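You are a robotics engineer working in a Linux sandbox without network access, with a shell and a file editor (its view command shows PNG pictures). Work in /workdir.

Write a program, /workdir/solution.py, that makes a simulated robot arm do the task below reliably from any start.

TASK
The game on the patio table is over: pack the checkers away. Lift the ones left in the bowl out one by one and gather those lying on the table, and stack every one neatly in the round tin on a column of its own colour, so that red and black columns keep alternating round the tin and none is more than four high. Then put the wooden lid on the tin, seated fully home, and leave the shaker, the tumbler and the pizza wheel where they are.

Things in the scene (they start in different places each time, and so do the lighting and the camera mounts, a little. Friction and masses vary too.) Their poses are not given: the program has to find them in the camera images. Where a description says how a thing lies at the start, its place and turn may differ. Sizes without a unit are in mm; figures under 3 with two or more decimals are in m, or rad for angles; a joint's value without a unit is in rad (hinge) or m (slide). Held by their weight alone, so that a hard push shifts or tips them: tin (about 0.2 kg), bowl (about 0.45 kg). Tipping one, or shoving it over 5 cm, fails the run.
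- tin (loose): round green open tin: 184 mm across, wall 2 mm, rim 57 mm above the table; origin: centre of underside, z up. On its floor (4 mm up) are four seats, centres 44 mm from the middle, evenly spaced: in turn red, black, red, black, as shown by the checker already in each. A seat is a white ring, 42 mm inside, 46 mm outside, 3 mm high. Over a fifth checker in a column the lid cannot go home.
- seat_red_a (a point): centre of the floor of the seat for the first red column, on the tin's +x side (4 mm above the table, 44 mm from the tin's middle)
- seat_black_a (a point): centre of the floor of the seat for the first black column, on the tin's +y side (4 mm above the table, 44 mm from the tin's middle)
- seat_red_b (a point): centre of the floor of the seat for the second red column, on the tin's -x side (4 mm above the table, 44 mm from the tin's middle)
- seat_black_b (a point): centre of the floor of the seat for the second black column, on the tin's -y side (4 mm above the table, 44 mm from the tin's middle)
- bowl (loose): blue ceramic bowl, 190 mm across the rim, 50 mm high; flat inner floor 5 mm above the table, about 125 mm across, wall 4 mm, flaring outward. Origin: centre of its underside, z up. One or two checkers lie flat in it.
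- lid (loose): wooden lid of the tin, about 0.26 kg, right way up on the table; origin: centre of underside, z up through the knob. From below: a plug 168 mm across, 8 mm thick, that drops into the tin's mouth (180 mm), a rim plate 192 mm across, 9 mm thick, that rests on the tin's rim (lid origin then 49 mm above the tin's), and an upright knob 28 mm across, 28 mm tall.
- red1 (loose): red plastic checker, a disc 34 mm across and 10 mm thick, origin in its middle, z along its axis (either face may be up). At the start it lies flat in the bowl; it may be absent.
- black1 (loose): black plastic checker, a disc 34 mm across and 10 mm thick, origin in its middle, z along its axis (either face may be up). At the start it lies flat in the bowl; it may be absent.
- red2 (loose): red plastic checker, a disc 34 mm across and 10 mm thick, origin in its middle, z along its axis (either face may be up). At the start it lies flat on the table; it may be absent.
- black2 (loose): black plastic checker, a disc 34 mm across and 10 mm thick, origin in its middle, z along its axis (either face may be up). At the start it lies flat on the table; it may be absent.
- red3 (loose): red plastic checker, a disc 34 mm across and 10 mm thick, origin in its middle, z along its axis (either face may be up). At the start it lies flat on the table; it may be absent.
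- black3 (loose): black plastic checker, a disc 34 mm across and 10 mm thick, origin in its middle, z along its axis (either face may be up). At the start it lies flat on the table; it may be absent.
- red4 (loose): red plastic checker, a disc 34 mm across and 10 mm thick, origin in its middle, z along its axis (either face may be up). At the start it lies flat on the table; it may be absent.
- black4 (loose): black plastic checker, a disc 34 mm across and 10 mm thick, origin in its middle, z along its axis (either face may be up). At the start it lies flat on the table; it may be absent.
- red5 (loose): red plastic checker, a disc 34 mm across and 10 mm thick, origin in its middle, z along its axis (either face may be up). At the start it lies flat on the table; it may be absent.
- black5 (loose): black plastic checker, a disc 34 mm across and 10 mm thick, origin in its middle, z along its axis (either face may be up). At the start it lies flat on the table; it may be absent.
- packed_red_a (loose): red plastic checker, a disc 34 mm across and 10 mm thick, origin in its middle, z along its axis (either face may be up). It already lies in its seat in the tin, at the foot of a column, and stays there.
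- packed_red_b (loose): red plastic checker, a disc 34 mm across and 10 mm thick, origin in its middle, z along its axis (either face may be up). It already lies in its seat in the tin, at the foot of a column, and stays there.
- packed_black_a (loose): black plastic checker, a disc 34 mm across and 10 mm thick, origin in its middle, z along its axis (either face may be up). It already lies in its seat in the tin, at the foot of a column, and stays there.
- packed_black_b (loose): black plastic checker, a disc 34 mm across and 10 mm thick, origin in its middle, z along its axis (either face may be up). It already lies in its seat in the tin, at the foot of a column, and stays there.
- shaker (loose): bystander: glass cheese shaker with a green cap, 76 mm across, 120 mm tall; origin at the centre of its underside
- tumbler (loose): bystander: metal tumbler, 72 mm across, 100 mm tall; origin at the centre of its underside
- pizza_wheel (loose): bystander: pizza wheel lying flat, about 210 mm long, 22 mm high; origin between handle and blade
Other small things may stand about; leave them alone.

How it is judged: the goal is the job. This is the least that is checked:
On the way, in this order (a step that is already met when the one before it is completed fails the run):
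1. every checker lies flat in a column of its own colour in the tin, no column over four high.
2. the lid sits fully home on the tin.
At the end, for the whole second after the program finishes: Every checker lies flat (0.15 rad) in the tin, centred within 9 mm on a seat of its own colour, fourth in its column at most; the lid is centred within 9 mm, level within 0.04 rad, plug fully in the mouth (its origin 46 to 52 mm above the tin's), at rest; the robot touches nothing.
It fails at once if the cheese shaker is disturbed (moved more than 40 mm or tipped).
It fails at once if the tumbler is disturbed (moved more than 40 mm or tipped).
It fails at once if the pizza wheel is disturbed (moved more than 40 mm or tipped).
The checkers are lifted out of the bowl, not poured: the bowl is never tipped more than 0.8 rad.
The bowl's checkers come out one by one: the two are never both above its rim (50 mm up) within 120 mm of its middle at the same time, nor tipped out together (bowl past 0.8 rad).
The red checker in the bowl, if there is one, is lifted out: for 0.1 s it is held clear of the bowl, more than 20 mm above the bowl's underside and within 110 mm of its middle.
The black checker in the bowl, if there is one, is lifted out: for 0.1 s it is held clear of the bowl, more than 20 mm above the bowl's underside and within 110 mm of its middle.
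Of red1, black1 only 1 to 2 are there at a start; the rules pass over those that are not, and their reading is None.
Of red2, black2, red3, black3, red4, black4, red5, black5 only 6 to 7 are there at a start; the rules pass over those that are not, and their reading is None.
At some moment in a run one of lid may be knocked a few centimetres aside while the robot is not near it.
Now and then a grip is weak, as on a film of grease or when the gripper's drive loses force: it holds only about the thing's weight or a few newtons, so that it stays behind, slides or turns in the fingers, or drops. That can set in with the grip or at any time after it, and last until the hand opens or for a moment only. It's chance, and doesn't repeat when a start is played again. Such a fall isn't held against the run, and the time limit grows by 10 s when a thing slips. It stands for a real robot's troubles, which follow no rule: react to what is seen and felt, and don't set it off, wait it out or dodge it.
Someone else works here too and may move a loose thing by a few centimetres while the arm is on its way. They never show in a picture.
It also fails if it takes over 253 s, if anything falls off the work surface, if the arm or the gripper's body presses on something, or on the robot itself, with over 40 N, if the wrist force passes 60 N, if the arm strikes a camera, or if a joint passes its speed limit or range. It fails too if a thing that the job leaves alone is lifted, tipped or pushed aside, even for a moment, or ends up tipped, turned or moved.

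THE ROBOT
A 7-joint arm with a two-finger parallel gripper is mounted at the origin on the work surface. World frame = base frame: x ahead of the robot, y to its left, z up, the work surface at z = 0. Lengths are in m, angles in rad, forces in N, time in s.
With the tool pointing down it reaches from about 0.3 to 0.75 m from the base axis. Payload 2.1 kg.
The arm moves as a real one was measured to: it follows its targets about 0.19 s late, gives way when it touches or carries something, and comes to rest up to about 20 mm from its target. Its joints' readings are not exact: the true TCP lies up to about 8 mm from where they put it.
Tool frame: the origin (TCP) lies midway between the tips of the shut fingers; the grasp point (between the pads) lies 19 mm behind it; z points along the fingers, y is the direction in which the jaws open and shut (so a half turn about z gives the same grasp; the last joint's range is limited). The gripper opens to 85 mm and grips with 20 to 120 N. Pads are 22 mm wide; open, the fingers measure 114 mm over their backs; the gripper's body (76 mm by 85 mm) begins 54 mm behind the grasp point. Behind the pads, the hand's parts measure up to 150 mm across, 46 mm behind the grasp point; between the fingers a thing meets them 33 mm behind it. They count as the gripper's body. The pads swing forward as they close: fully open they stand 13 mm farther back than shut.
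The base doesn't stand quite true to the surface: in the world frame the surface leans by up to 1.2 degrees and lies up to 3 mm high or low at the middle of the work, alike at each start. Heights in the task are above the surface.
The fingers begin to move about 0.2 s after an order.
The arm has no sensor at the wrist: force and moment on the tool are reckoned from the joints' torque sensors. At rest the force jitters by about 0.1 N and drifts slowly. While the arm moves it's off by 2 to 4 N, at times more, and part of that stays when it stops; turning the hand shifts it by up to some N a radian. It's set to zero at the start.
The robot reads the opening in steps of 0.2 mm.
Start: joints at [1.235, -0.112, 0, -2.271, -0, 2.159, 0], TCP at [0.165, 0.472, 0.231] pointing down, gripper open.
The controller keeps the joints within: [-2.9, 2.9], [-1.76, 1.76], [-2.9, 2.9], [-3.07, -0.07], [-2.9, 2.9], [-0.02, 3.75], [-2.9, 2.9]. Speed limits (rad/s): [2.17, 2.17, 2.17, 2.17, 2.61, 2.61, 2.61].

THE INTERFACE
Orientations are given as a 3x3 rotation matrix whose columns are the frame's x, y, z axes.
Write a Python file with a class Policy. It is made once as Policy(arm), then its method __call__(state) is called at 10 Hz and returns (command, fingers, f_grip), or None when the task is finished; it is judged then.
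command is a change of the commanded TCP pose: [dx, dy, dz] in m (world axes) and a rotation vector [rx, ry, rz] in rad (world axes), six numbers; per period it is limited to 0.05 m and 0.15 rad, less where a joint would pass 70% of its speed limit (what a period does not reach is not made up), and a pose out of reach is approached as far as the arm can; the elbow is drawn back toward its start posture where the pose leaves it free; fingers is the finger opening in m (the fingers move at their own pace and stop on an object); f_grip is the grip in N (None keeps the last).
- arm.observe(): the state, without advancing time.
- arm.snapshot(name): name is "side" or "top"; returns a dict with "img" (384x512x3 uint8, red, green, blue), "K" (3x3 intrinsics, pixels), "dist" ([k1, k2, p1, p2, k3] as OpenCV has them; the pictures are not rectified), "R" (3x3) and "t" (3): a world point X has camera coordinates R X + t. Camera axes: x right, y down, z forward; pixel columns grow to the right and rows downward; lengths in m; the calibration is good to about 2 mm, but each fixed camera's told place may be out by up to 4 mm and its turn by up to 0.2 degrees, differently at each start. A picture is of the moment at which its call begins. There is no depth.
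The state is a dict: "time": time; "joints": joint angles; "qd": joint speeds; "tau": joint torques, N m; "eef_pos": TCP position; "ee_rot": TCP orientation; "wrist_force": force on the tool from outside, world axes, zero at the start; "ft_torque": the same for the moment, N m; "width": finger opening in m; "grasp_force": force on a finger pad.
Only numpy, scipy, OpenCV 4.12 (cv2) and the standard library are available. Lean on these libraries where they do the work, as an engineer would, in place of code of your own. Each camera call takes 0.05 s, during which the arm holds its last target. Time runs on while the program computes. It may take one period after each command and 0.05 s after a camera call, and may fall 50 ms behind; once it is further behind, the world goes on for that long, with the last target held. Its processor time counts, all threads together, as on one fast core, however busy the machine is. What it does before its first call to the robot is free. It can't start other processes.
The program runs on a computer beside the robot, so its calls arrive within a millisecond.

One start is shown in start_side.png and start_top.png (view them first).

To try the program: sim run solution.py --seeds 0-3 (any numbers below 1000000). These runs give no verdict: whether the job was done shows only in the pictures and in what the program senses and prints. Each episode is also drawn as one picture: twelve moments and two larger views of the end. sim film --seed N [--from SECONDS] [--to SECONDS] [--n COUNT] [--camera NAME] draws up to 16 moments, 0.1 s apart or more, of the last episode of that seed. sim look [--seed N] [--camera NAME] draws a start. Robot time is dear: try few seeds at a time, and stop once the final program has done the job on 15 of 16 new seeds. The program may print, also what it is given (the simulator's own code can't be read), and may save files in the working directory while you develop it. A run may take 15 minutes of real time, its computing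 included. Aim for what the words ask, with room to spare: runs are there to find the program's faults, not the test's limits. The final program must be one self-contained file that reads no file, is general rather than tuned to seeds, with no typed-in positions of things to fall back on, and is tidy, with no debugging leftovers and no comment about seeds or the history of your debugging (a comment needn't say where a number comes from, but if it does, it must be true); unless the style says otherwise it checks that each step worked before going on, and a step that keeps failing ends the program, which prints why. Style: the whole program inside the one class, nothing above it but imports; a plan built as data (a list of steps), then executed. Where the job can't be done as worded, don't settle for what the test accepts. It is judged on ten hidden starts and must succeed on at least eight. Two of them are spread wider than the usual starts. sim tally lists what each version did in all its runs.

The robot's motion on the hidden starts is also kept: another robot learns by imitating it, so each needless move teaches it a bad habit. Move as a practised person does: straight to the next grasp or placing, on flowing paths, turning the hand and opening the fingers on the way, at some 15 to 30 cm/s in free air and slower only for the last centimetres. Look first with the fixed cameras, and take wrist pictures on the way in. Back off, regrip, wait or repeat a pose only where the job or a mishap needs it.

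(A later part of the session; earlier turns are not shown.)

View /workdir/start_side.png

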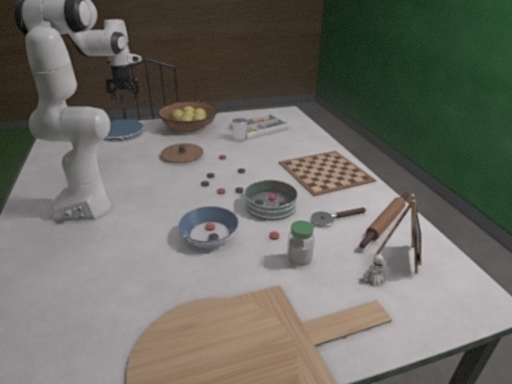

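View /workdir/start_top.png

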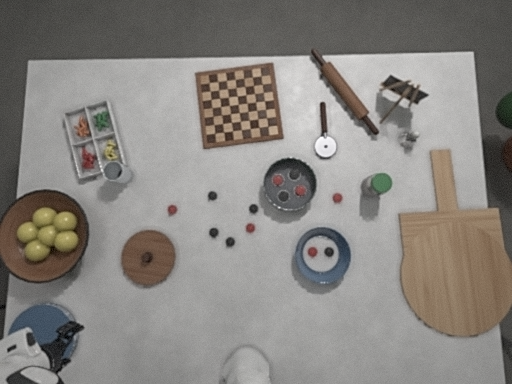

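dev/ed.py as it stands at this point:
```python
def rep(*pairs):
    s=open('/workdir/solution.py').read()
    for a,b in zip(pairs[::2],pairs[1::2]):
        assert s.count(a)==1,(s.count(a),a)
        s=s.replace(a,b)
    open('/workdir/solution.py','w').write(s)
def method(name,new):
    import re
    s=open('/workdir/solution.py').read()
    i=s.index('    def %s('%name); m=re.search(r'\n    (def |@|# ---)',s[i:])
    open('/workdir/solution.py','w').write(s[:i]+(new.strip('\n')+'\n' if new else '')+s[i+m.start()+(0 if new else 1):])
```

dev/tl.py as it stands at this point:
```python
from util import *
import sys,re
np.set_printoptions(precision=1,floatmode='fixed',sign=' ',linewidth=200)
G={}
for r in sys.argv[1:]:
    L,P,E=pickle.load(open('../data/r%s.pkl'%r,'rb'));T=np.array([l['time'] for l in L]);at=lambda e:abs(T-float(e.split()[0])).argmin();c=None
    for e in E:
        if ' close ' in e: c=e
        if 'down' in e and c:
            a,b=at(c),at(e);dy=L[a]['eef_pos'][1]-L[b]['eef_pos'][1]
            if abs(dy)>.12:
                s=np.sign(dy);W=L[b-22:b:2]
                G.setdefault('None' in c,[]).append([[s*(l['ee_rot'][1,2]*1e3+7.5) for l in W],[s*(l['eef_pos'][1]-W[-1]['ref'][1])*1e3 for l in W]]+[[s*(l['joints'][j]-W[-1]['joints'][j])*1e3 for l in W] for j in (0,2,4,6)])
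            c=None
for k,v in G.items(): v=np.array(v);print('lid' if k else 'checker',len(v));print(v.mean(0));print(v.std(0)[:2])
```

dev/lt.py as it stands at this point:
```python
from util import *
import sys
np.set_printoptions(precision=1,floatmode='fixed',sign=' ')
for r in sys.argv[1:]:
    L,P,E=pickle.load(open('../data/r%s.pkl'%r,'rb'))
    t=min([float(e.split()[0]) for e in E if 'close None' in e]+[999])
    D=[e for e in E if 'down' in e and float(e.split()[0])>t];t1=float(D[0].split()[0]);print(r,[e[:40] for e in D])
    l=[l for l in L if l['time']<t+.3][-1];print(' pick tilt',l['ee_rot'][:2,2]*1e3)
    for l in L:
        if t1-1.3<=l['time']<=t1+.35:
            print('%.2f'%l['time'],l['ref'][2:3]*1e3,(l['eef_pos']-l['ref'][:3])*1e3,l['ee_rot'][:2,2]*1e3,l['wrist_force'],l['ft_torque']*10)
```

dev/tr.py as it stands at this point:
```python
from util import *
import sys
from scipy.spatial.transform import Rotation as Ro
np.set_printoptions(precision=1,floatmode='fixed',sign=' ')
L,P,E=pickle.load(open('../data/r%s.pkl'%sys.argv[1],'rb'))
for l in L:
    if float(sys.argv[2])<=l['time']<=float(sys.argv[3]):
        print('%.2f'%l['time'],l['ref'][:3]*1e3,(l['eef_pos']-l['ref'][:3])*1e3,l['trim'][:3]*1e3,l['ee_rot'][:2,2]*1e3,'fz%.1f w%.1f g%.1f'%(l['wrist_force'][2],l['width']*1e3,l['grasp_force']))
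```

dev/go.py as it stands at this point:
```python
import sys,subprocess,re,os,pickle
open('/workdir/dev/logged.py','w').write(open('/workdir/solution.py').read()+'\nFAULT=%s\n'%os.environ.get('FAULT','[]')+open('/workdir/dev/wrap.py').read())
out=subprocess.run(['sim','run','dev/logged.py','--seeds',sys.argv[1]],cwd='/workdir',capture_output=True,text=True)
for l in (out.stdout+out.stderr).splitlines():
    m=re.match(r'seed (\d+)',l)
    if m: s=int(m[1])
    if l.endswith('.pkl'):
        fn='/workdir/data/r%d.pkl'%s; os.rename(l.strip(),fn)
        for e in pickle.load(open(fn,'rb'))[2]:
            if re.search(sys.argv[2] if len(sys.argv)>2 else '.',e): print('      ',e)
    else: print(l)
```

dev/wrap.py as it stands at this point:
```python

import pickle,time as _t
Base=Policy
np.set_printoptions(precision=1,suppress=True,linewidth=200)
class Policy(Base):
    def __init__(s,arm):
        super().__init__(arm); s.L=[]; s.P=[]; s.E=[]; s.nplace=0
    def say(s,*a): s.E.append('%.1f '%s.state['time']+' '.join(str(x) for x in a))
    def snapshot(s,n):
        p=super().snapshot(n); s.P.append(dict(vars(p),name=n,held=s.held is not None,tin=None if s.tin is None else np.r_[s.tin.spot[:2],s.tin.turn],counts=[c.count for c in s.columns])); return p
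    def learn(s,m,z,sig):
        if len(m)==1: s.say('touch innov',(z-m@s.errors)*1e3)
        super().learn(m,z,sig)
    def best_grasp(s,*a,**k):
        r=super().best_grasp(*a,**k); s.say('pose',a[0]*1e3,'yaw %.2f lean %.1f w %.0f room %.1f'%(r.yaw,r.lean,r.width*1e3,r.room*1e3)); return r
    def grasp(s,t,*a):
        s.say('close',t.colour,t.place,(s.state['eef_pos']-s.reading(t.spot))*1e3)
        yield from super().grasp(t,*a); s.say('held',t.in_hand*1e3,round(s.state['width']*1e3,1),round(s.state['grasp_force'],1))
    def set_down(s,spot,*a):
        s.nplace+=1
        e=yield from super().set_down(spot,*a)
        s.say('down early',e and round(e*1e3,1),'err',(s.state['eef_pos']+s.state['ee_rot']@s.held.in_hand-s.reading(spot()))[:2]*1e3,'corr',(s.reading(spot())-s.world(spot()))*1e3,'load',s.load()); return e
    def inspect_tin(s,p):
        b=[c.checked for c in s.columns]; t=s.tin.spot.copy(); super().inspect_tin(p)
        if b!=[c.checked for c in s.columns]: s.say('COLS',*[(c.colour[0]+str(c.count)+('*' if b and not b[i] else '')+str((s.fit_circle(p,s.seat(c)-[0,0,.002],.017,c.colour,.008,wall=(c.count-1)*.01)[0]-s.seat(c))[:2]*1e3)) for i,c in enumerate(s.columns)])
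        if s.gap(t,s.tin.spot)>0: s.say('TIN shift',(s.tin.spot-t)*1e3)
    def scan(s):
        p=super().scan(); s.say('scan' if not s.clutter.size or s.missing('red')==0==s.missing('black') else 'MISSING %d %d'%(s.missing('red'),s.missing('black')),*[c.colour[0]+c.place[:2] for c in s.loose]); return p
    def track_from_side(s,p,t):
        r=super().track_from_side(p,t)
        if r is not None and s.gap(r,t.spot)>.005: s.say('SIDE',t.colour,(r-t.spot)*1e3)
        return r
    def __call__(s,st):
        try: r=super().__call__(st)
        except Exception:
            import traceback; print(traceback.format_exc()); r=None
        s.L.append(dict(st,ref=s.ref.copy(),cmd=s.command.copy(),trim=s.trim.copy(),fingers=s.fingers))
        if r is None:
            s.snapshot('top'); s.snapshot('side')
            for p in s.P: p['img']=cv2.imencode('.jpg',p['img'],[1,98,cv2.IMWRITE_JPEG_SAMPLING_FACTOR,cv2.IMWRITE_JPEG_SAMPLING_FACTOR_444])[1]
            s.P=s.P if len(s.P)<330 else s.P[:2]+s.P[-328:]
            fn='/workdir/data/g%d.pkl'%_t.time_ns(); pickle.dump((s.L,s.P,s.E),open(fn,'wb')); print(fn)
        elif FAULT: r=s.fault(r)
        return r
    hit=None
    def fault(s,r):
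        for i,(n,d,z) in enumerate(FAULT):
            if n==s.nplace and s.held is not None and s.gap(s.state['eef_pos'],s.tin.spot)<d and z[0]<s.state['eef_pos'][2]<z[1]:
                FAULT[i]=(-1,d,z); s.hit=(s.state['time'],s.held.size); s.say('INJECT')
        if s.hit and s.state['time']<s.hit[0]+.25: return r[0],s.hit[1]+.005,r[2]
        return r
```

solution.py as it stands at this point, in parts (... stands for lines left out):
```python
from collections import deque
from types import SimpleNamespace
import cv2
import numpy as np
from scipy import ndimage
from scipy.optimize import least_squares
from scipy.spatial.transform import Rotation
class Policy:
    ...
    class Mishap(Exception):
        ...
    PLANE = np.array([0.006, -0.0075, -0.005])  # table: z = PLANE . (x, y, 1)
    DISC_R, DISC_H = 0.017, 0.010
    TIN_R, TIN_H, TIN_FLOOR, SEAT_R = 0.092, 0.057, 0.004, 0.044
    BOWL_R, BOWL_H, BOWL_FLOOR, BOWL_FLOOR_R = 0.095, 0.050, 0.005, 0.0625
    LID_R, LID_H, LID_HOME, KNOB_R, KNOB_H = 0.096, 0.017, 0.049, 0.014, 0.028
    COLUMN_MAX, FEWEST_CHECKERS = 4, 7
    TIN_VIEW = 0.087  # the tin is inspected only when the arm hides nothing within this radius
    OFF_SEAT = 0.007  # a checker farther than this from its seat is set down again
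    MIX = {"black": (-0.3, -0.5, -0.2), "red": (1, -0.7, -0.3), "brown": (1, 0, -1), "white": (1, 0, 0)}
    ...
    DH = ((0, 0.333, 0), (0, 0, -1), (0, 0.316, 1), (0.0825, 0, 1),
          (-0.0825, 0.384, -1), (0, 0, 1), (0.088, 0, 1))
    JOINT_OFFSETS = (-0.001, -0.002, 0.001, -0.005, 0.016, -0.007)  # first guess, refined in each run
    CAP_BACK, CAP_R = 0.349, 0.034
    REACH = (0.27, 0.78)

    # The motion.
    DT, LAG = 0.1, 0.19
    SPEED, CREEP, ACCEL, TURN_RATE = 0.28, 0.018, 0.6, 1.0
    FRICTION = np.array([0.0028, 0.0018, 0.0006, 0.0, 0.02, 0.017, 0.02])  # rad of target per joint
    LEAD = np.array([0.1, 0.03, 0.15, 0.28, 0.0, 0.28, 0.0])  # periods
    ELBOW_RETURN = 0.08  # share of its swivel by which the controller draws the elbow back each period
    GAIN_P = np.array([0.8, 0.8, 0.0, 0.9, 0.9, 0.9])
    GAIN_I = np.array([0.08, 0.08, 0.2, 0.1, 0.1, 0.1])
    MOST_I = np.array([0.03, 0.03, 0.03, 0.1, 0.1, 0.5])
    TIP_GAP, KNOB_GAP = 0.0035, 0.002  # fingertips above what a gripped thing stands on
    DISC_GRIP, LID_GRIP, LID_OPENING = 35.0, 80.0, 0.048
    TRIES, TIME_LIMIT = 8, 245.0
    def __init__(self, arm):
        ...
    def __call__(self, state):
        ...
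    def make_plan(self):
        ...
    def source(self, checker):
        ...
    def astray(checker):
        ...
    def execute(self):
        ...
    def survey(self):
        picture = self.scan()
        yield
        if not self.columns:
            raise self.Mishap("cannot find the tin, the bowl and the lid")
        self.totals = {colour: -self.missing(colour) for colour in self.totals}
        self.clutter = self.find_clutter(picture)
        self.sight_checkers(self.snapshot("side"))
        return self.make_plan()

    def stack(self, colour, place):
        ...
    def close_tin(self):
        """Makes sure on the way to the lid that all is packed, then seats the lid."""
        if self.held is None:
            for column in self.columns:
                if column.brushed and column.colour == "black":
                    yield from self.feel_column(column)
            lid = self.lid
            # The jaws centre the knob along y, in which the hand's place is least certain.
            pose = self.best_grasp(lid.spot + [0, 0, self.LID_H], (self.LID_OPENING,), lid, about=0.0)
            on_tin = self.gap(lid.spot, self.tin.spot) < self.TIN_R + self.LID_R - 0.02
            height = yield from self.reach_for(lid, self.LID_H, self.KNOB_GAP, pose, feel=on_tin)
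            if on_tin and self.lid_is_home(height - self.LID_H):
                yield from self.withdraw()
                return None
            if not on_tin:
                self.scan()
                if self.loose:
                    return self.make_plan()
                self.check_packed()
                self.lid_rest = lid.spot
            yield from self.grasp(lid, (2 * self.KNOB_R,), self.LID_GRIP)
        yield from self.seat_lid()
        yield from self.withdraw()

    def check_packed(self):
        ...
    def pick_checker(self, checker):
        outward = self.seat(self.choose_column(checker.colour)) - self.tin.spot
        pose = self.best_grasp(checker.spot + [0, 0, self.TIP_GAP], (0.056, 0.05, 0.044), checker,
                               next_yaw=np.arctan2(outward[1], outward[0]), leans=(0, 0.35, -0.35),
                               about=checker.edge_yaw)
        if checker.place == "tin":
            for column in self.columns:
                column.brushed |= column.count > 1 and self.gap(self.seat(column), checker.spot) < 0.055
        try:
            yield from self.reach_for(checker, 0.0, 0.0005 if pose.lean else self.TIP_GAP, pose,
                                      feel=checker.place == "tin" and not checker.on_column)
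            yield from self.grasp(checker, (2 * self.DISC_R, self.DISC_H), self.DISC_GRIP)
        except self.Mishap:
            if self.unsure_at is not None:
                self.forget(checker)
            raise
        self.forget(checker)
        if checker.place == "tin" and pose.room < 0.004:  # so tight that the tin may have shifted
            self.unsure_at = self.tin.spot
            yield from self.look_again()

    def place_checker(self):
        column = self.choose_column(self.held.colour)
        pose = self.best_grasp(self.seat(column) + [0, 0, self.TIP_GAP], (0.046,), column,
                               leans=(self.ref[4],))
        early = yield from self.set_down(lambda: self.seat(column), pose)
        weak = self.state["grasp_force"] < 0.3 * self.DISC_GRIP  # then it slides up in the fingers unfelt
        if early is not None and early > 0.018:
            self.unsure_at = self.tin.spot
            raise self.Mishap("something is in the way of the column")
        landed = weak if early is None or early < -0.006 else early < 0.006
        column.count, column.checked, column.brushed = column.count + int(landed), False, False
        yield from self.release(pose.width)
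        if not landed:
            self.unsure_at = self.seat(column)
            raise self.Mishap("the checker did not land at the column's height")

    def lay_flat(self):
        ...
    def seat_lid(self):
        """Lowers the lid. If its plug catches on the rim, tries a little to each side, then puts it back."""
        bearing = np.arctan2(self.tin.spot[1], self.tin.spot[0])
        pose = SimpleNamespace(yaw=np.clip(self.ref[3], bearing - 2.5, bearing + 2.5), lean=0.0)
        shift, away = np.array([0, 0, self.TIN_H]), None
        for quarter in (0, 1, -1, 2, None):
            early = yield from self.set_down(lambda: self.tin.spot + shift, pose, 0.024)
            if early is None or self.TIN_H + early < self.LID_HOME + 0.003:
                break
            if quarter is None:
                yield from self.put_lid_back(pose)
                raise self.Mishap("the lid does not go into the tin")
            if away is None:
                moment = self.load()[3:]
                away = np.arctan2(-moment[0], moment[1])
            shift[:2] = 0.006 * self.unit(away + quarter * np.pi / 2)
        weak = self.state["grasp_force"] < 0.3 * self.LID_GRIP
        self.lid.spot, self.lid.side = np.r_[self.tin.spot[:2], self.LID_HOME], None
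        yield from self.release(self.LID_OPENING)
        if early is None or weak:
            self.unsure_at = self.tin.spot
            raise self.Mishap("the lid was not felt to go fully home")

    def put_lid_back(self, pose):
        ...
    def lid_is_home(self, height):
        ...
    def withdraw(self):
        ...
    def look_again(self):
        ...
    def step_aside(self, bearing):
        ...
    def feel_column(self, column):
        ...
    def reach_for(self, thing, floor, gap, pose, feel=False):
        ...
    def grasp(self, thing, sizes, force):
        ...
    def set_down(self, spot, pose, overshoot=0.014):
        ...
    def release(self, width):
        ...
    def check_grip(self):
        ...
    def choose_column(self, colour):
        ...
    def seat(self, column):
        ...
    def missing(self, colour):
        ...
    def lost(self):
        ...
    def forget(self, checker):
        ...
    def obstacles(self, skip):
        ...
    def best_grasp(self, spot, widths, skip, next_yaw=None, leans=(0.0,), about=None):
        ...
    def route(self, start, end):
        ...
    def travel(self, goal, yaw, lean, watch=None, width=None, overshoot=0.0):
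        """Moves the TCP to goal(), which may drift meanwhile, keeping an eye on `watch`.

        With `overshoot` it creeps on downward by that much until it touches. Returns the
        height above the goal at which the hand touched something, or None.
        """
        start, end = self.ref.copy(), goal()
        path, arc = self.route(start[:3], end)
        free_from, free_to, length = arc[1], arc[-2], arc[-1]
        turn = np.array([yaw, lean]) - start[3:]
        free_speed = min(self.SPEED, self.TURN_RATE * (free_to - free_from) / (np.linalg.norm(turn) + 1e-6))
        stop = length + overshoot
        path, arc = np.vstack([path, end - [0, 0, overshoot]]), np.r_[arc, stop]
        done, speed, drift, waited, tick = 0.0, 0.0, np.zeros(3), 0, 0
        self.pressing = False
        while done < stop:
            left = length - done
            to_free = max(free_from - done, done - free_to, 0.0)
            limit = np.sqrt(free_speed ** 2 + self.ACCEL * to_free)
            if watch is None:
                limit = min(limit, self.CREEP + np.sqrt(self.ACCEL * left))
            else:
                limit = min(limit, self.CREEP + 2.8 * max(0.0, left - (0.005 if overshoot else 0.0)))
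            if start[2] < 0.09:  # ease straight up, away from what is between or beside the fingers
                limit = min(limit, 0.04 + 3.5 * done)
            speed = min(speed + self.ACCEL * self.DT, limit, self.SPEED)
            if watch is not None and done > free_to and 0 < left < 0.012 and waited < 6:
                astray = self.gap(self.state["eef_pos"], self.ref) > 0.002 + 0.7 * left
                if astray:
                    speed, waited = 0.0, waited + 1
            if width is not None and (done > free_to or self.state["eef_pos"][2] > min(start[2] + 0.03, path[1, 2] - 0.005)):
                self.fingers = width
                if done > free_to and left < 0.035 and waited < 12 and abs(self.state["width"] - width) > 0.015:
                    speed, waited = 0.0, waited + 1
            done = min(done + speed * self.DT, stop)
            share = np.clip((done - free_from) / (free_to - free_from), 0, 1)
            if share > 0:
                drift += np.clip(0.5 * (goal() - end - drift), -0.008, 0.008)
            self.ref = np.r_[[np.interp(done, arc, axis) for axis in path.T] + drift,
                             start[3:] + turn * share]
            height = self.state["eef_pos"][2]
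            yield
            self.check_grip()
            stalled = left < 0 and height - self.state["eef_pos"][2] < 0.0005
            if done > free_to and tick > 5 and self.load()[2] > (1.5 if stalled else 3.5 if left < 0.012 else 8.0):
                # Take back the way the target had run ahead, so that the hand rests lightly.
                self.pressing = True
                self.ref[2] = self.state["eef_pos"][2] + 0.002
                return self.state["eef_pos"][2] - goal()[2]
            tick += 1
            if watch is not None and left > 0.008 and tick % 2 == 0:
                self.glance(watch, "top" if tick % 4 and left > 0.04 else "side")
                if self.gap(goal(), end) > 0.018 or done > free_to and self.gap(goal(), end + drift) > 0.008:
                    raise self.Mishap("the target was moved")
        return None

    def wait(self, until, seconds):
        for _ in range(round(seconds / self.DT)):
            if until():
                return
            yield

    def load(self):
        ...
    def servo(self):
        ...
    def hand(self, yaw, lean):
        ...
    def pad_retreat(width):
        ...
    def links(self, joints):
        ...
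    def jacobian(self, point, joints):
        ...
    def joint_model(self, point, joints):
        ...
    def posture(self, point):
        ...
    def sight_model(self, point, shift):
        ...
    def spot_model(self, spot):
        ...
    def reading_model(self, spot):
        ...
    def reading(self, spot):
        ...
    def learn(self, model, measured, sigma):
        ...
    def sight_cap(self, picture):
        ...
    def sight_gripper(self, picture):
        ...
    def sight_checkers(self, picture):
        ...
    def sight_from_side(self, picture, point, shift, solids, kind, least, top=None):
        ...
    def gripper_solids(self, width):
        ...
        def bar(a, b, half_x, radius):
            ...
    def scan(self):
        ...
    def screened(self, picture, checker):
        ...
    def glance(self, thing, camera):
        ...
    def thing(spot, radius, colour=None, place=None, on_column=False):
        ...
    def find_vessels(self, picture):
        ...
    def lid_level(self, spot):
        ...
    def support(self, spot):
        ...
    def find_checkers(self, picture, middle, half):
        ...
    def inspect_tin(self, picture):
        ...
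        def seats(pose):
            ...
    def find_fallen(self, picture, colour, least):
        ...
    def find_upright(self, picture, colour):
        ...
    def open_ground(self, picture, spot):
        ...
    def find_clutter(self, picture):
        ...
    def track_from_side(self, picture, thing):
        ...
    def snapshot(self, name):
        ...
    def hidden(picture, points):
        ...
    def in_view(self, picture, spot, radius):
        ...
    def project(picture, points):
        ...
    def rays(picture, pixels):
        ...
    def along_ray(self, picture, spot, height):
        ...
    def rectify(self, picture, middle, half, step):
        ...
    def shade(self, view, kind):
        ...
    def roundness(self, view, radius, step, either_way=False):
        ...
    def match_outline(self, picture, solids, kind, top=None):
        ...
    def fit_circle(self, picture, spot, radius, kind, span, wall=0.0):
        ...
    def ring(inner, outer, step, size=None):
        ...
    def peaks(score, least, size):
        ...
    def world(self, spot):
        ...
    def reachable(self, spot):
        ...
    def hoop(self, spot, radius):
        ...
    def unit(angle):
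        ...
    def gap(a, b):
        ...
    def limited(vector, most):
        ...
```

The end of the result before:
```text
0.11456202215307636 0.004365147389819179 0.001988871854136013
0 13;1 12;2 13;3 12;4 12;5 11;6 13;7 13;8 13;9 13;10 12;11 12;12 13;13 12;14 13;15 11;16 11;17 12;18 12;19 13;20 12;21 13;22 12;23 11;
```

```bash
cd /workdir/dev && python3 - <<'E'
from ed import *
rep('ELBOW_RETURN = 0.08','ELBOW_RETURN = 0.1','''        for column in self.columns:
            column.brushed = column.count == self.COLUMN_MAX
''','','''        self.clutter = self.find_clutter(picture)
''','''        self.clutter, self.lid_rest = self.find_clutter(picture), self.lid.spot
''')
E
mkdir -p ../data/old; cp ../data/r10[0-9].pkl ../data/old/
python3 go.py 100,101,104,108 'INJ|early (None|-?[3-9])|[1-9].. TIN|MISS|room (-|[0-3]\.)|lean -?0.3|ti$|close None|SIDE'; python3 tl.py 100 101 104 108; python3 lt.py 100 101 104 108 | grep down
```

```text
seed 100: ran (84.13 s, 0.62 s of it while the program computed)
  peaks (forces smoothed over 0.04 s; joint_speed as a share of its limit): {'wrist_N': 7.39, 'joint_speed': 0.55}; upsets: ['lid knocked at 17.4 s']
  printed:
    Done: columns of [3, 3, 3, 4], lid home.
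       37.2 MISSING 0 -1 rta bta bta bta bta bta
       49.6 down early -5.1 err [1.4 0.2] corr [6.4 2.  2.3] load [-1.   0.3  2.8  0.   0.1 -0. ]
       58.2 SIDE black [-0.5 -5.3  0. ]
       70.2 down early -5.3 err [2.2 0.3] corr [5.9 1.1 2.4] load [0.4 0.9 3.6 0.1 0.1 0. ]
       75.8 close None None [-0.4 -2.1 14.4]
       81.1 down early -7.9 err [ 0.5 -0.4] corr [6.2 1.6 2.5] load [ 0.8 -0.7  2.9 -0.3  0.2  0. ]
seed 101: ran (79.93 s, 0.72 s of it while the program computed)
  peaks (forces smoothed over 0.04 s; joint_speed as a share of its limit): {'wrist_N': 8.09, 'joint_speed': 0.47}; upsets: ['lid knocked at 29.1 s']
  printed:
    41.4 s, stack red table: it stayed behind
    Done: columns of [3, 3, 4, 3], lid home.
       41.9 SIDE red [-2.9  7.3  0. ]
       42.1 SIDE red [-4.   6.5  0. ]
       42.4 SIDE red [-3.6  7.6  0. ]
       71.7 close None None [ 1.8  1.3 14.4]
       77.0 down early -8.9 err [-0.3  0.9] corr [ 4.6 -3.6  2.7] load [-1.6 -0.2  3.8 -0.2  0.2  0. ]
seed 104: ran (75.76 s, 0.66 s of it while the program computed)
  peaks (forces smoothed over 0.04 s; joint_speed as a share of its limit): {'wrist_N': 6.52, 'joint_speed': 0.54}; upsets: ['lid knocked at 26.8 s']
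  printed:
    Done: columns of [3, 3, 3, 3], lid home.
       65.8 SIDE None [ 0.3 -5.7  0. ]
       66.3 SIDE None [ 0.8 -7.8  0. ]
       66.8 SIDE None [ 1.1 -6.   0. ]
       67.0 SIDE None [ 0.3 -5.7  0. ]
       67.3 SIDE None [ 0.3 -5.7  0. ]
       67.8 close None None [ 0.3 -0.9 19.5]
       72.8 down early -8.7 err [-0.2 -0.5] corr [ 8.9 -5.   2.6] load [-0.4 -0.1  2.1 -0.1  0.1 -0. ]
seed 108: ran (72.38 s, 0.72 s of it while the program computed)
  peaks (forces smoothed over 0.04 s; joint_speed as a share of its limit): {'wrist_N': 6.29, 'joint_speed': 0.52}; upsets: ['red2 was moved 27 mm at 7.9 s', 'lid knocked at 31.9 s']
  printed:
    32.3 s, stack red table: something beside the target was moved
    Done: columns of [3, 3, 3, 3], lid home.
       64.0 close None None [ 0.9  1.7 14.3]
       69.4 down early -7.1 err [ 1.8 -0.1] corr [ 6.6 -1.2  2.4] load [-0.5  1.1  1.8  0.2 -0.  -0. ]
seed 100 drawn, picture: /workdir/pics/film_78_100.png
seed 101 drawn, picture: /workdir/pics/film_78_101.png
seed 104 drawn, picture: /workdir/pics/film_78_104.png
seed 108 drawn, picture: /workdir/pics/film_78_108.png
4 run
checker 26
[[ -7.9  -6.4  -5.7  -4.3  -2.0   0.1  -0.2  -1.1  -1.7  -1.8  -1.7]
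 [194.2 163.5 126.2  84.8  43.0  10.4  -1.8  -1.1  -0.8  -0.7  -0.6]
 [272.4 235.5 189.8 136.1  79.2  31.3   9.8   6.8   4.8   2.6   0.0]
 [ 81.6  59.2  33.8  10.5  -7.1 -15.4 -13.7  -8.6  -5.7  -3.1   0.0]
 [-71.4 -59.3 -46.5 -33.2 -18.7  -4.7   2.4   3.1   2.5   1.4   0.0]
 [295.6 252.9 198.9 137.9  78.1  27.1   1.2  -0.8  -0.7  -0.5   0.0]]
[[  4.8   4.9   4.9   4.7   5.1   4.2   3.4   3.3   3.4   2.8   2.3]
 [ 59.6  53.6  48.5  40.4  29.2  14.9   2.7   1.7   1.2   0.8   0.8]]
lid 4
[[ -4.9  -2.8  -0.6   2.8   2.7  -0.7  -1.3  -1.0  -1.3  -0.6  -0.4]
 [163.4 113.3  63.7  20.7   1.5   0.6   1.0   0.1  -0.5  -0.1  -0.1]
 [261.0 195.4 127.8  64.1  33.5  28.2  23.3  18.2  13.1   7.1   0.0]
 [ 18.8  -5.5 -25.0 -35.1 -35.4 -29.4 -23.1 -19.1 -14.4  -7.5   0.0]
 [-44.5 -31.7 -18.7  -5.0   6.4   8.6   8.6   8.0   5.4   3.1   0.0]
 [263.3 184.1 108.0  38.2   1.8  -2.8  -2.6  -2.6  -1.9  -0.8   0.0]]
[[  1.2   0.8   0.7   2.6   2.4   1.8   1.8   1.5   0.9   1.1   1.1]
 [ 26.2  21.4  17.3  10.3   3.7   2.1   1.7   0.7   0.7   1.0   0.5]]
100 ['81.1 down early -7.9 err [ 0.5 -0.4] cor']
101 ['77.0 down early -8.9 err [-0.3  0.9] cor']
104 ['72.8 down early -8.7 err [-0.2 -0.5] cor']
108 ['69.4 down early -7.1 err [ 1.8 -0.1] cor']
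```

```bash
cd /workdir/dev && python3 tr.py 100 48.2 49.9; echo; python3 tr.py 100 68.9 70.4; python3 - <<'E'
import pickle,re,numpy as np
for r in range(100,112):
    E=pickle.load(open('../data/r%s.pkl'%r,'rb'))[2];print(r,[e.split()[3] for e in E if 'down' in e][:10])
E
```

```text
48.23 [ 578.3   25.2   31.2] [ 0.7 -1.4 23.2] [10.4 -1.0 -0.1] [ 4.7 -5.0] fz1.7 w32.8 g13.8
48.38 [ 578.3   25.2   27.0] [ 0.1 -0.8 14.6] [10.3 -0.7 -0.3] [ 2.9 -3.4] fz1.7 w32.8 g13.3
48.48 [ 578.3   25.2   24.0] [-0.2 -0.4 11.4] [10.2 -0.4 -0.5] [ 1.7 -2.2] fz2.7 w32.8 g13.3
48.63 [ 578.3   25.2   21.9] [-0.1 -0.0  7.0] [10.0 -0.3 -0.7] [ 1.2 -0.8] fz2.2 w32.8 g13.2
48.73 [ 578.3   25.2   20.1] [ 0.1  0.2  6.1] [ 9.8 -0.2 -0.8] [ 1.6 -0.1] fz1.6 w32.8 g13.2
48.83 [ 578.3   25.2   18.3] [ 0.3  0.6  5.7] [ 9.7 -0.3 -1.0] [ 2.4  0.4] fz2.3 w32.8 g13.2
48.93 [ 578.3   25.2   16.5] [ 0.3  0.9  5.6] [ 9.6 -0.3 -1.2] [ 2.9  0.6] fz2.4 w32.8 g13.2
49.03 [ 578.3   25.2   14.7] [ 0.2  0.7  5.5] [ 9.6 -0.1 -1.4] [ 3.1 -0.1] fz1.2 w32.8 g13.2
49.13 [ 578.3   25.2   12.9] [ 0.1  0.4  5.4] [ 9.7  0.3 -1.6] [ 3.2 -1.2] fz1.9 w32.8 g13.2
49.23 [ 578.3   25.2   11.1] [ 0.1  0.2  5.4] [ 9.7  0.6 -1.8] [ 3.4 -2.1] fz3.1 w33.0 g13.1
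49.33 [ 578.3   25.2    9.3] [ 0.1  0.2  6.1] [ 9.6  0.8 -2.0] [ 3.7 -2.6] fz3.6 w33.0 g13.3
49.43 [ 578.3   25.2    7.5] [ 0.2  0.1  7.0] [ 9.6  1.0 -2.5] [ 4.1 -2.9] fz3.6 w33.0 g13.2
49.53 [ 578.3   25.2    5.7] [ 0.2  0.1  7.4] [ 9.5  1.1 -3.0] [ 4.5 -2.9] fz4.2 w33.2 g13.4
49.63 [ 578.3   25.2   14.6] [ 1.4  0.2 -2.0] [ 9.5  1.1 -3.0] [ 7.9 -2.7] fz5.2 w33.3 g12.1
49.73 [ 578.3   25.2   14.6] [ 1.7  0.3 -3.4] [ 9.5  1.1 -3.0] [ 8.5 -2.5] fz11.9 w32.5 g33.5

68.99 [601.6 -61.1  38.6] [ 3.1  1.1  3.8] [ 5.6 -3.5 -0.9] [ 7.0 -5.3] fz0.3 w33.5 g3.6
69.09 [601.6 -61.1  38.6] [ 2.6  0.9  2.4] [ 5.5 -3.3 -1.0] [ 6.5 -5.3] fz0.1 w33.5 g3.6
69.19 [601.6 -61.1  38.6] [ 2.3  0.8  1.3] [ 5.6 -3.1 -1.0] [ 6.5 -5.4] fz0.3 w33.5 g3.6
69.29 [601.6 -61.1  38.6] [ 2.1  0.8  0.4] [ 5.6 -3.1 -1.0] [ 6.5 -5.3] fz0.9 w33.5 g3.6
69.39 [601.6 -61.1  38.6] [ 2.1  0.8 -0.0] [ 5.5 -3.0 -0.9] [ 6.4 -5.3] fz1.1 w33.5 g3.6
69.49 [601.6 -61.1  38.6] [ 2.1  0.7 -0.1] [ 5.4 -2.9 -0.8] [ 6.5 -5.3] fz1.2 w33.5 g3.6
69.59 [601.6 -61.1  36.8] [ 2.2  0.7  1.7] [ 5.2 -2.8 -1.2] [ 6.8 -5.4] fz1.3 w33.5 g3.6
69.69 [601.6 -61.1  35.0] [ 2.2  0.6  3.5] [ 5.2 -2.7 -1.2] [ 6.9 -5.5] fz1.3 w33.5 g3.6
69.79 [601.6 -61.1  33.2] [ 2.1  0.5  5.0] [ 5.2 -2.5 -1.3] [ 7.2 -5.6] fz1.4 w33.5 g3.6
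69.89 [601.6 -61.1  31.4] [ 2.0  0.4  5.9] [ 5.2 -2.4 -1.5] [ 7.7 -5.6] fz1.4 w33.7 g3.6
69.99 [601.6 -61.1  29.6] [ 2.0  0.4  6.3] [ 5.0 -2.4 -1.9] [ 8.1 -5.5] fz1.0 w33.7 g3.6
70.09 [601.6 -61.1  27.8] [ 2.0  0.5  6.3] [ 4.9 -2.4 -2.2] [ 8.2 -5.4] fz1.2 w33.7 g3.6
70.19 [601.6 -61.1  35.2] [ 2.2  0.3 -2.0] [ 4.9 -2.4 -2.2] [ 9.1 -5.6] fz4.8 w33.9 g2.7
70.29 [601.6 -61.1  35.2] [ 2.6  0.1 -1.9] [ 4.9 -2.4 -2.2] [10.5 -5.8] fz4.3 w33.9 g2.7
100 ['-0.9', '-0.7', '-0.4', '-1.0', '-1.2', '-5.1', '-0.7', '-0.8', '-5.3', '-7.9']
101 ['-1.7', '-1.2', '-0.7', '-0.3', '-0.5', '-0.2', '-0.4', '-0.4', '-1.1', '-8.9']
102 ['-1.3', '-1.2', '-0.4', '-0.7', '-0.7', '-0.5', '-0.3', '-0.7', '-8.6']
103 ['-1.0', '-0.5', '-0.2', '-0.6', '-0.6', '-0.3', '-0.3', '-0.4', '-1.5', '-7.3']
104 ['-1.5', '-0.8', '-0.3', '-0.6', '-2.2', '-1.0', '-0.9', '-1.2', '-8.7']
105 ['-2.0', '-4.6', '-0.5', '-1.1', '-0.3', 'None', '-0.3', '-0.8', '-2.5', '-8.5']
106 ['-3.0', '-0.1', '0.2', '-0.5', '-0.1', '-0.2', '-1.2', '-7.7']
107 ['5.9', '-0.5', '-0.5', '-0.9', '-0.5', '-0.2', '-0.5', '-4.4', '-8.9']
108 ['-1.0', '-0.9', '-0.6', '0.1', '-0.2', '-0.1', '-0.6', '-0.8', '-7.1']
109 ['-0.6', '0.0', '-0.3', '-0.8', '-0.8', '-0.9', '-0.7', '-1.0', '-7.2']
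110 ['3.5', '-0.3', '0.0', '-0.4', '4.5', '-1.2', '-0.1', '0.3', '-8.3']
111 ['-1.5', '0.1', '-0.4', '-0.8', '-0.4', '-0.6', '-0.3', '-0.4', '-7.2']
```

```bash
cd /workdir/dev && python3 - <<'E'
from ed import *
rep('''        weak = self.state["grasp_force"] < 0.3 * self.DISC_GRIP  # then it slides up in the fingers unfelt
''','','''        landed = weak if early is None or early < -0.006 else early < 0.006
''','''        landed = early is not None and abs(early) < 0.006
''','''> 0.002 + 0.7 * left''','''> 0.003 + 0.7 * left''',
'''            stalled = left < 0 and height - self.state["eef_pos"][2] < 0.0005
            if done > free_to and tick > 5 and self.load()[2] > (1.5 if stalled else 3.5 if left < 0.012 else 8.0):
''','''            if done > free_to and tick > 5 and self.touched(left, height, goal()[2]):
''','''    def wait(self''','''    def touched(self, left, last_height, goal_height):
        """Whether the descending hand, `left` short of its goal, has met something."""
        height = self.state["eef_pos"][2]
        if self.held not in (None, self.lid) and self.grip_is_weak() and height < goal_height:
            return True  # the checker slides up between the fingers unfelt
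        stalled = left < 0 and last_height - height < 0.0005
        return self.load()[2] > (1.5 if stalled else 3.5 if left < 0.012 else 8.0)

    def grip_is_weak(self):
        return self.state["grasp_force"] < 0.5 * self.grip

    def wait(self''','''self.held not in (None, self.lid) and''','''self.held and self.held.colour and''',
'''weak = self.state["grasp_force"] < 0.3 * self.LID_GRIP''','''weak = self.grip_is_weak()''')
s=open('go.py').read().replace("'/workdir/dev/logged.py'","'/workdir/dev/logged%s.py'%os.environ.get('TAG','')").replace("'dev/logged.py'","'dev/logged%s.py'%os.environ.get('TAG','')");open('go.py','w').write(s)
s=open('wrap.py').read().replace("if n==s.nplace and s.held is not None and","if n==-2 and s.held is s.lid: pass\n            if (n==s.nplace or n==0 and s.held is s.lid) and s.held is not None and").replace("yield from super().grasp(t,*a); s.say","yield from super().grasp(t,*a)\n        if t is s.lid and FAULT and FAULT[-1][0]==-2: t.in_hand=t.in_hand+FAULT.pop()[2]\n        s.say");open('wrap.py','w').write(s)
E
F='INJ|early (None|-?[3-9])|[1-9].. TIN|MISS|room (-|[0-3]\.)|lean -?0.3|ti$|close None'
(TAG=a FAULT="[(0,.25,(.1,.3))]" python3 go.py 20 "$F" > a.log &
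TAG=b FAULT="[(0,.12,(.08,.3))]" python3 go.py 21 "$F" > b.log &
TAG=c FAULT="[(0,.04,(.08,.3))]" python3 go.py 22 "$F" > c.log &
TAG=d FAULT="[(-2,0,(.012,.012,0))]" python3 go.py 23 "$F" > d.log & wait); cat a.log b.log c.log d.log
```

```text
seed 20: ran (129.27 s, 1.02 s of it while the program computed)
  peaks (forces smoothed over 0.04 s; joint_speed as a share of its limit): {'wrist_N': 11.82, 'joint_speed': 0.52}; upsets: ['red2 was moved 26 mm at 4.4 s']
  printed:
    66.2 s, close_tin: it slipped out of the fingers
    72.6 s, close_tin: the fingers closed to 1 mm
    88.6 s, stack red astray: the checker did not land at the column's height
    93.8 s, stack red astray: the fingers did not come down where expected
    99.2 s, stack red astray: the fingers did not come down where expected
    104.5 s, stack red astray: the fingers did not come down where expected
    109.8 s, stack red astray: the fingers did not come down where expected
    115.2 s, stack red astray: the fingers did not come down where expected
    120.7 s, stack red astray: the fingers did not come down where expected
    127.5 s, stack red astray: the fingers closed to 0 mm
    Stopping: this step failed 8 times.
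       63.1 close None None [ 1.8 -1.9 14.5]
       65.6 INJECT
       68.0 pose [531.8  45.5  17. ] yaw 0.01 lean 0.0 w 48 room -9.3
       71.5 close None None [-0.3  0.5 14.4]
       74.9 TIN shift [3.1 0.7 0. ]
       74.9 scan rti
       78.3 scan rti
       78.3 pose [518.3 -30.3   7.5] yaw -0.22 lean 0.0 w 56 room -5.9
       82.4 scan rti
       85.0 scan rti
       85.0 pose [572.8 -68.7  17.5] yaw -0.04 lean 0.0 w 46 room 0.9
       88.4 MISSING 1 0 rti
       91.2 pose [604.5 -32.5   7.5] yaw 0.19 lean 0.0 w 44 room -7.5
       96.3 TIN shift [-6.1  0.6  0. ]
       96.3 scan rti
       96.3 pose [597.8 -26.8   7.5] yaw 0.12 lean -0.3 w 50 room -2.3
       99.2 MISSING 1 0
       101.5 TIN shift [6.8 1.2 0. ]
       101.5 MISSING 1 0
       101.5 pose [534.3 -38.4   7.5] yaw 0.25 lean 0.0 w 56 room -0.8
       104.5 MISSING 1 0
       106.8 MISSING 1 0
       106.8 pose [605.9 -28.8   7.5] yaw 0.03 lean -0.3 w 44 room -2.0
       109.8 MISSING 1 0
       112.2 TIN shift [2.6 8.8 0. ]
       112.2 MISSING 1 0
       112.2 pose [610.  -15.3   7.5] yaw 0.21 lean -0.3 w 44 room -0.6
       115.2 MISSING 1 0
       117.5 TIN shift [6.6 8.7 0. ]
       117.5 MISSING 1 0
       117.5 pose [545.  -21.    7.5] yaw 0.44 lean 0.0 w 56 room -0.8
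       120.7 MISSING 1 0
       123.1 TIN shift [ 0.5 11.4  0. ]
       123.1 scan rti
       123.1 pose [581.3 -19.6  27.5] yaw -0.03 lean 0.0 w 56 room -0.6
       126.3 scan rti
       127.0 scan rti
seed 20 drawn, picture: /workdir/pics/film_79_20.png
1 run
seed 21: ran (132.1 s, 1.3 s of it while the program computed)
  peaks (forces smoothed over 0.04 s; joint_speed as a share of its limit): {'wrist_N': 10.81, 'joint_speed': 0.48}; upsets: ['lid knocked at 32.6 s']
  printed:
    75.5 s, close_tin: it slipped out of the fingers
    82.4 s, close_tin: the fingers closed to 0 mm
    89.8 s, close_tin: the fingers closed to 0 mm
    97.2 s, close_tin: the fingers closed to 0 mm
    117.5 s, close_tin: the lid does not go into the tin
    Done: columns of [3, 3, 3, 4], lid home.
       72.0 close None None [ 2.  -0.4 14.6]
       74.9 INJECT
       81.2 close None None [-1.2  1.  14.3]
       88.7 close None None [ 0.6  0.3 14.3]
       96.0 close None None [ 0.2  0.6 14.3]
       103.0 close None None [-2.   0.3 14.3]
       107.4 down early -3.2 err [2.3 0.8] corr [-0.1 -6.8  1.9] load [-0.6 -0.7  2.4  0.1  0.   0.2]
       117.2 down early 3.9 err [ 1.3 -1.2] corr [ 0.6 -2.9  2.7] load [-0.2 -0.1  3.6 -0.1 -0.1 -0.2]
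       124.1 close None None [-0.1 -1.3 20.5]
       128.9 down early -7.7 err [-1.3 -0.2] corr [-0.1 -7.   1.9] load [-2.2 -0.4  2.4 -0.1 -0.   0.2]
seed 21 drawn, picture: /workdir/pics/film_81_21.png
1 run
seed 22: ran (90.87 s, 0.97 s of it while the program computed)
  peaks (forces smoothed over 0.04 s; joint_speed as a share of its limit): {'wrist_N': 15.27, 'joint_speed': 0.56}
  printed:
    76.5 s, close_tin: the lid does not go into the tin
    Done: columns of [4, 2, 3, 3], lid home.
       25.3 down early 3.6 err [ 0.3 -1.7] corr [ 9.2 -1.6  1.7] load [-1.2 -0.6  3.5 -0.   0.3 -0.1]
       65.8 close None None [ 2.2 -1.5 14.6]
       69.1 INJECT
       74.8 TIN shift [-2.4  6.5  0. ]
       83.0 close None None [-1.1 -1.  20.1]
       87.8 down early -7.9 err [-1.1  0.3] corr [ 8.5 -2.1  2.1] load [ 0.4  1.3  3.1  0.   0.  -0.1]
seed 22 drawn, picture: /workdir/pics/film_80_22.png
1 run
seed 23: ran (82.66 s, 0.66 s of it while the program computed)
  peaks (forces smoothed over 0.04 s; joint_speed as a share of its limit): {'wrist_N': 9.41, 'joint_speed': 0.48}; upsets: ['red3 was moved 27 mm at 1.8 s', 'lid knocked at 32.9 s']
  printed:
    69.9 s, close_tin: the lid does not go into the tin
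    Done: columns of [2, 3, 3, 3], lid home.
       53.7 close None None [ 0.7  0.5 14.5]
       74.7 close None None [-1.2  0.5 20.5]
       79.7 down early -8.9 err [ 0.2 -0.2] corr [ 4.7 -2.1  2.3] load [-1.8  0.2  4.1 -0.3  0.1  0.1]
seed 23 drawn, picture: /workdir/pics/film_82_23.png
1 run
```

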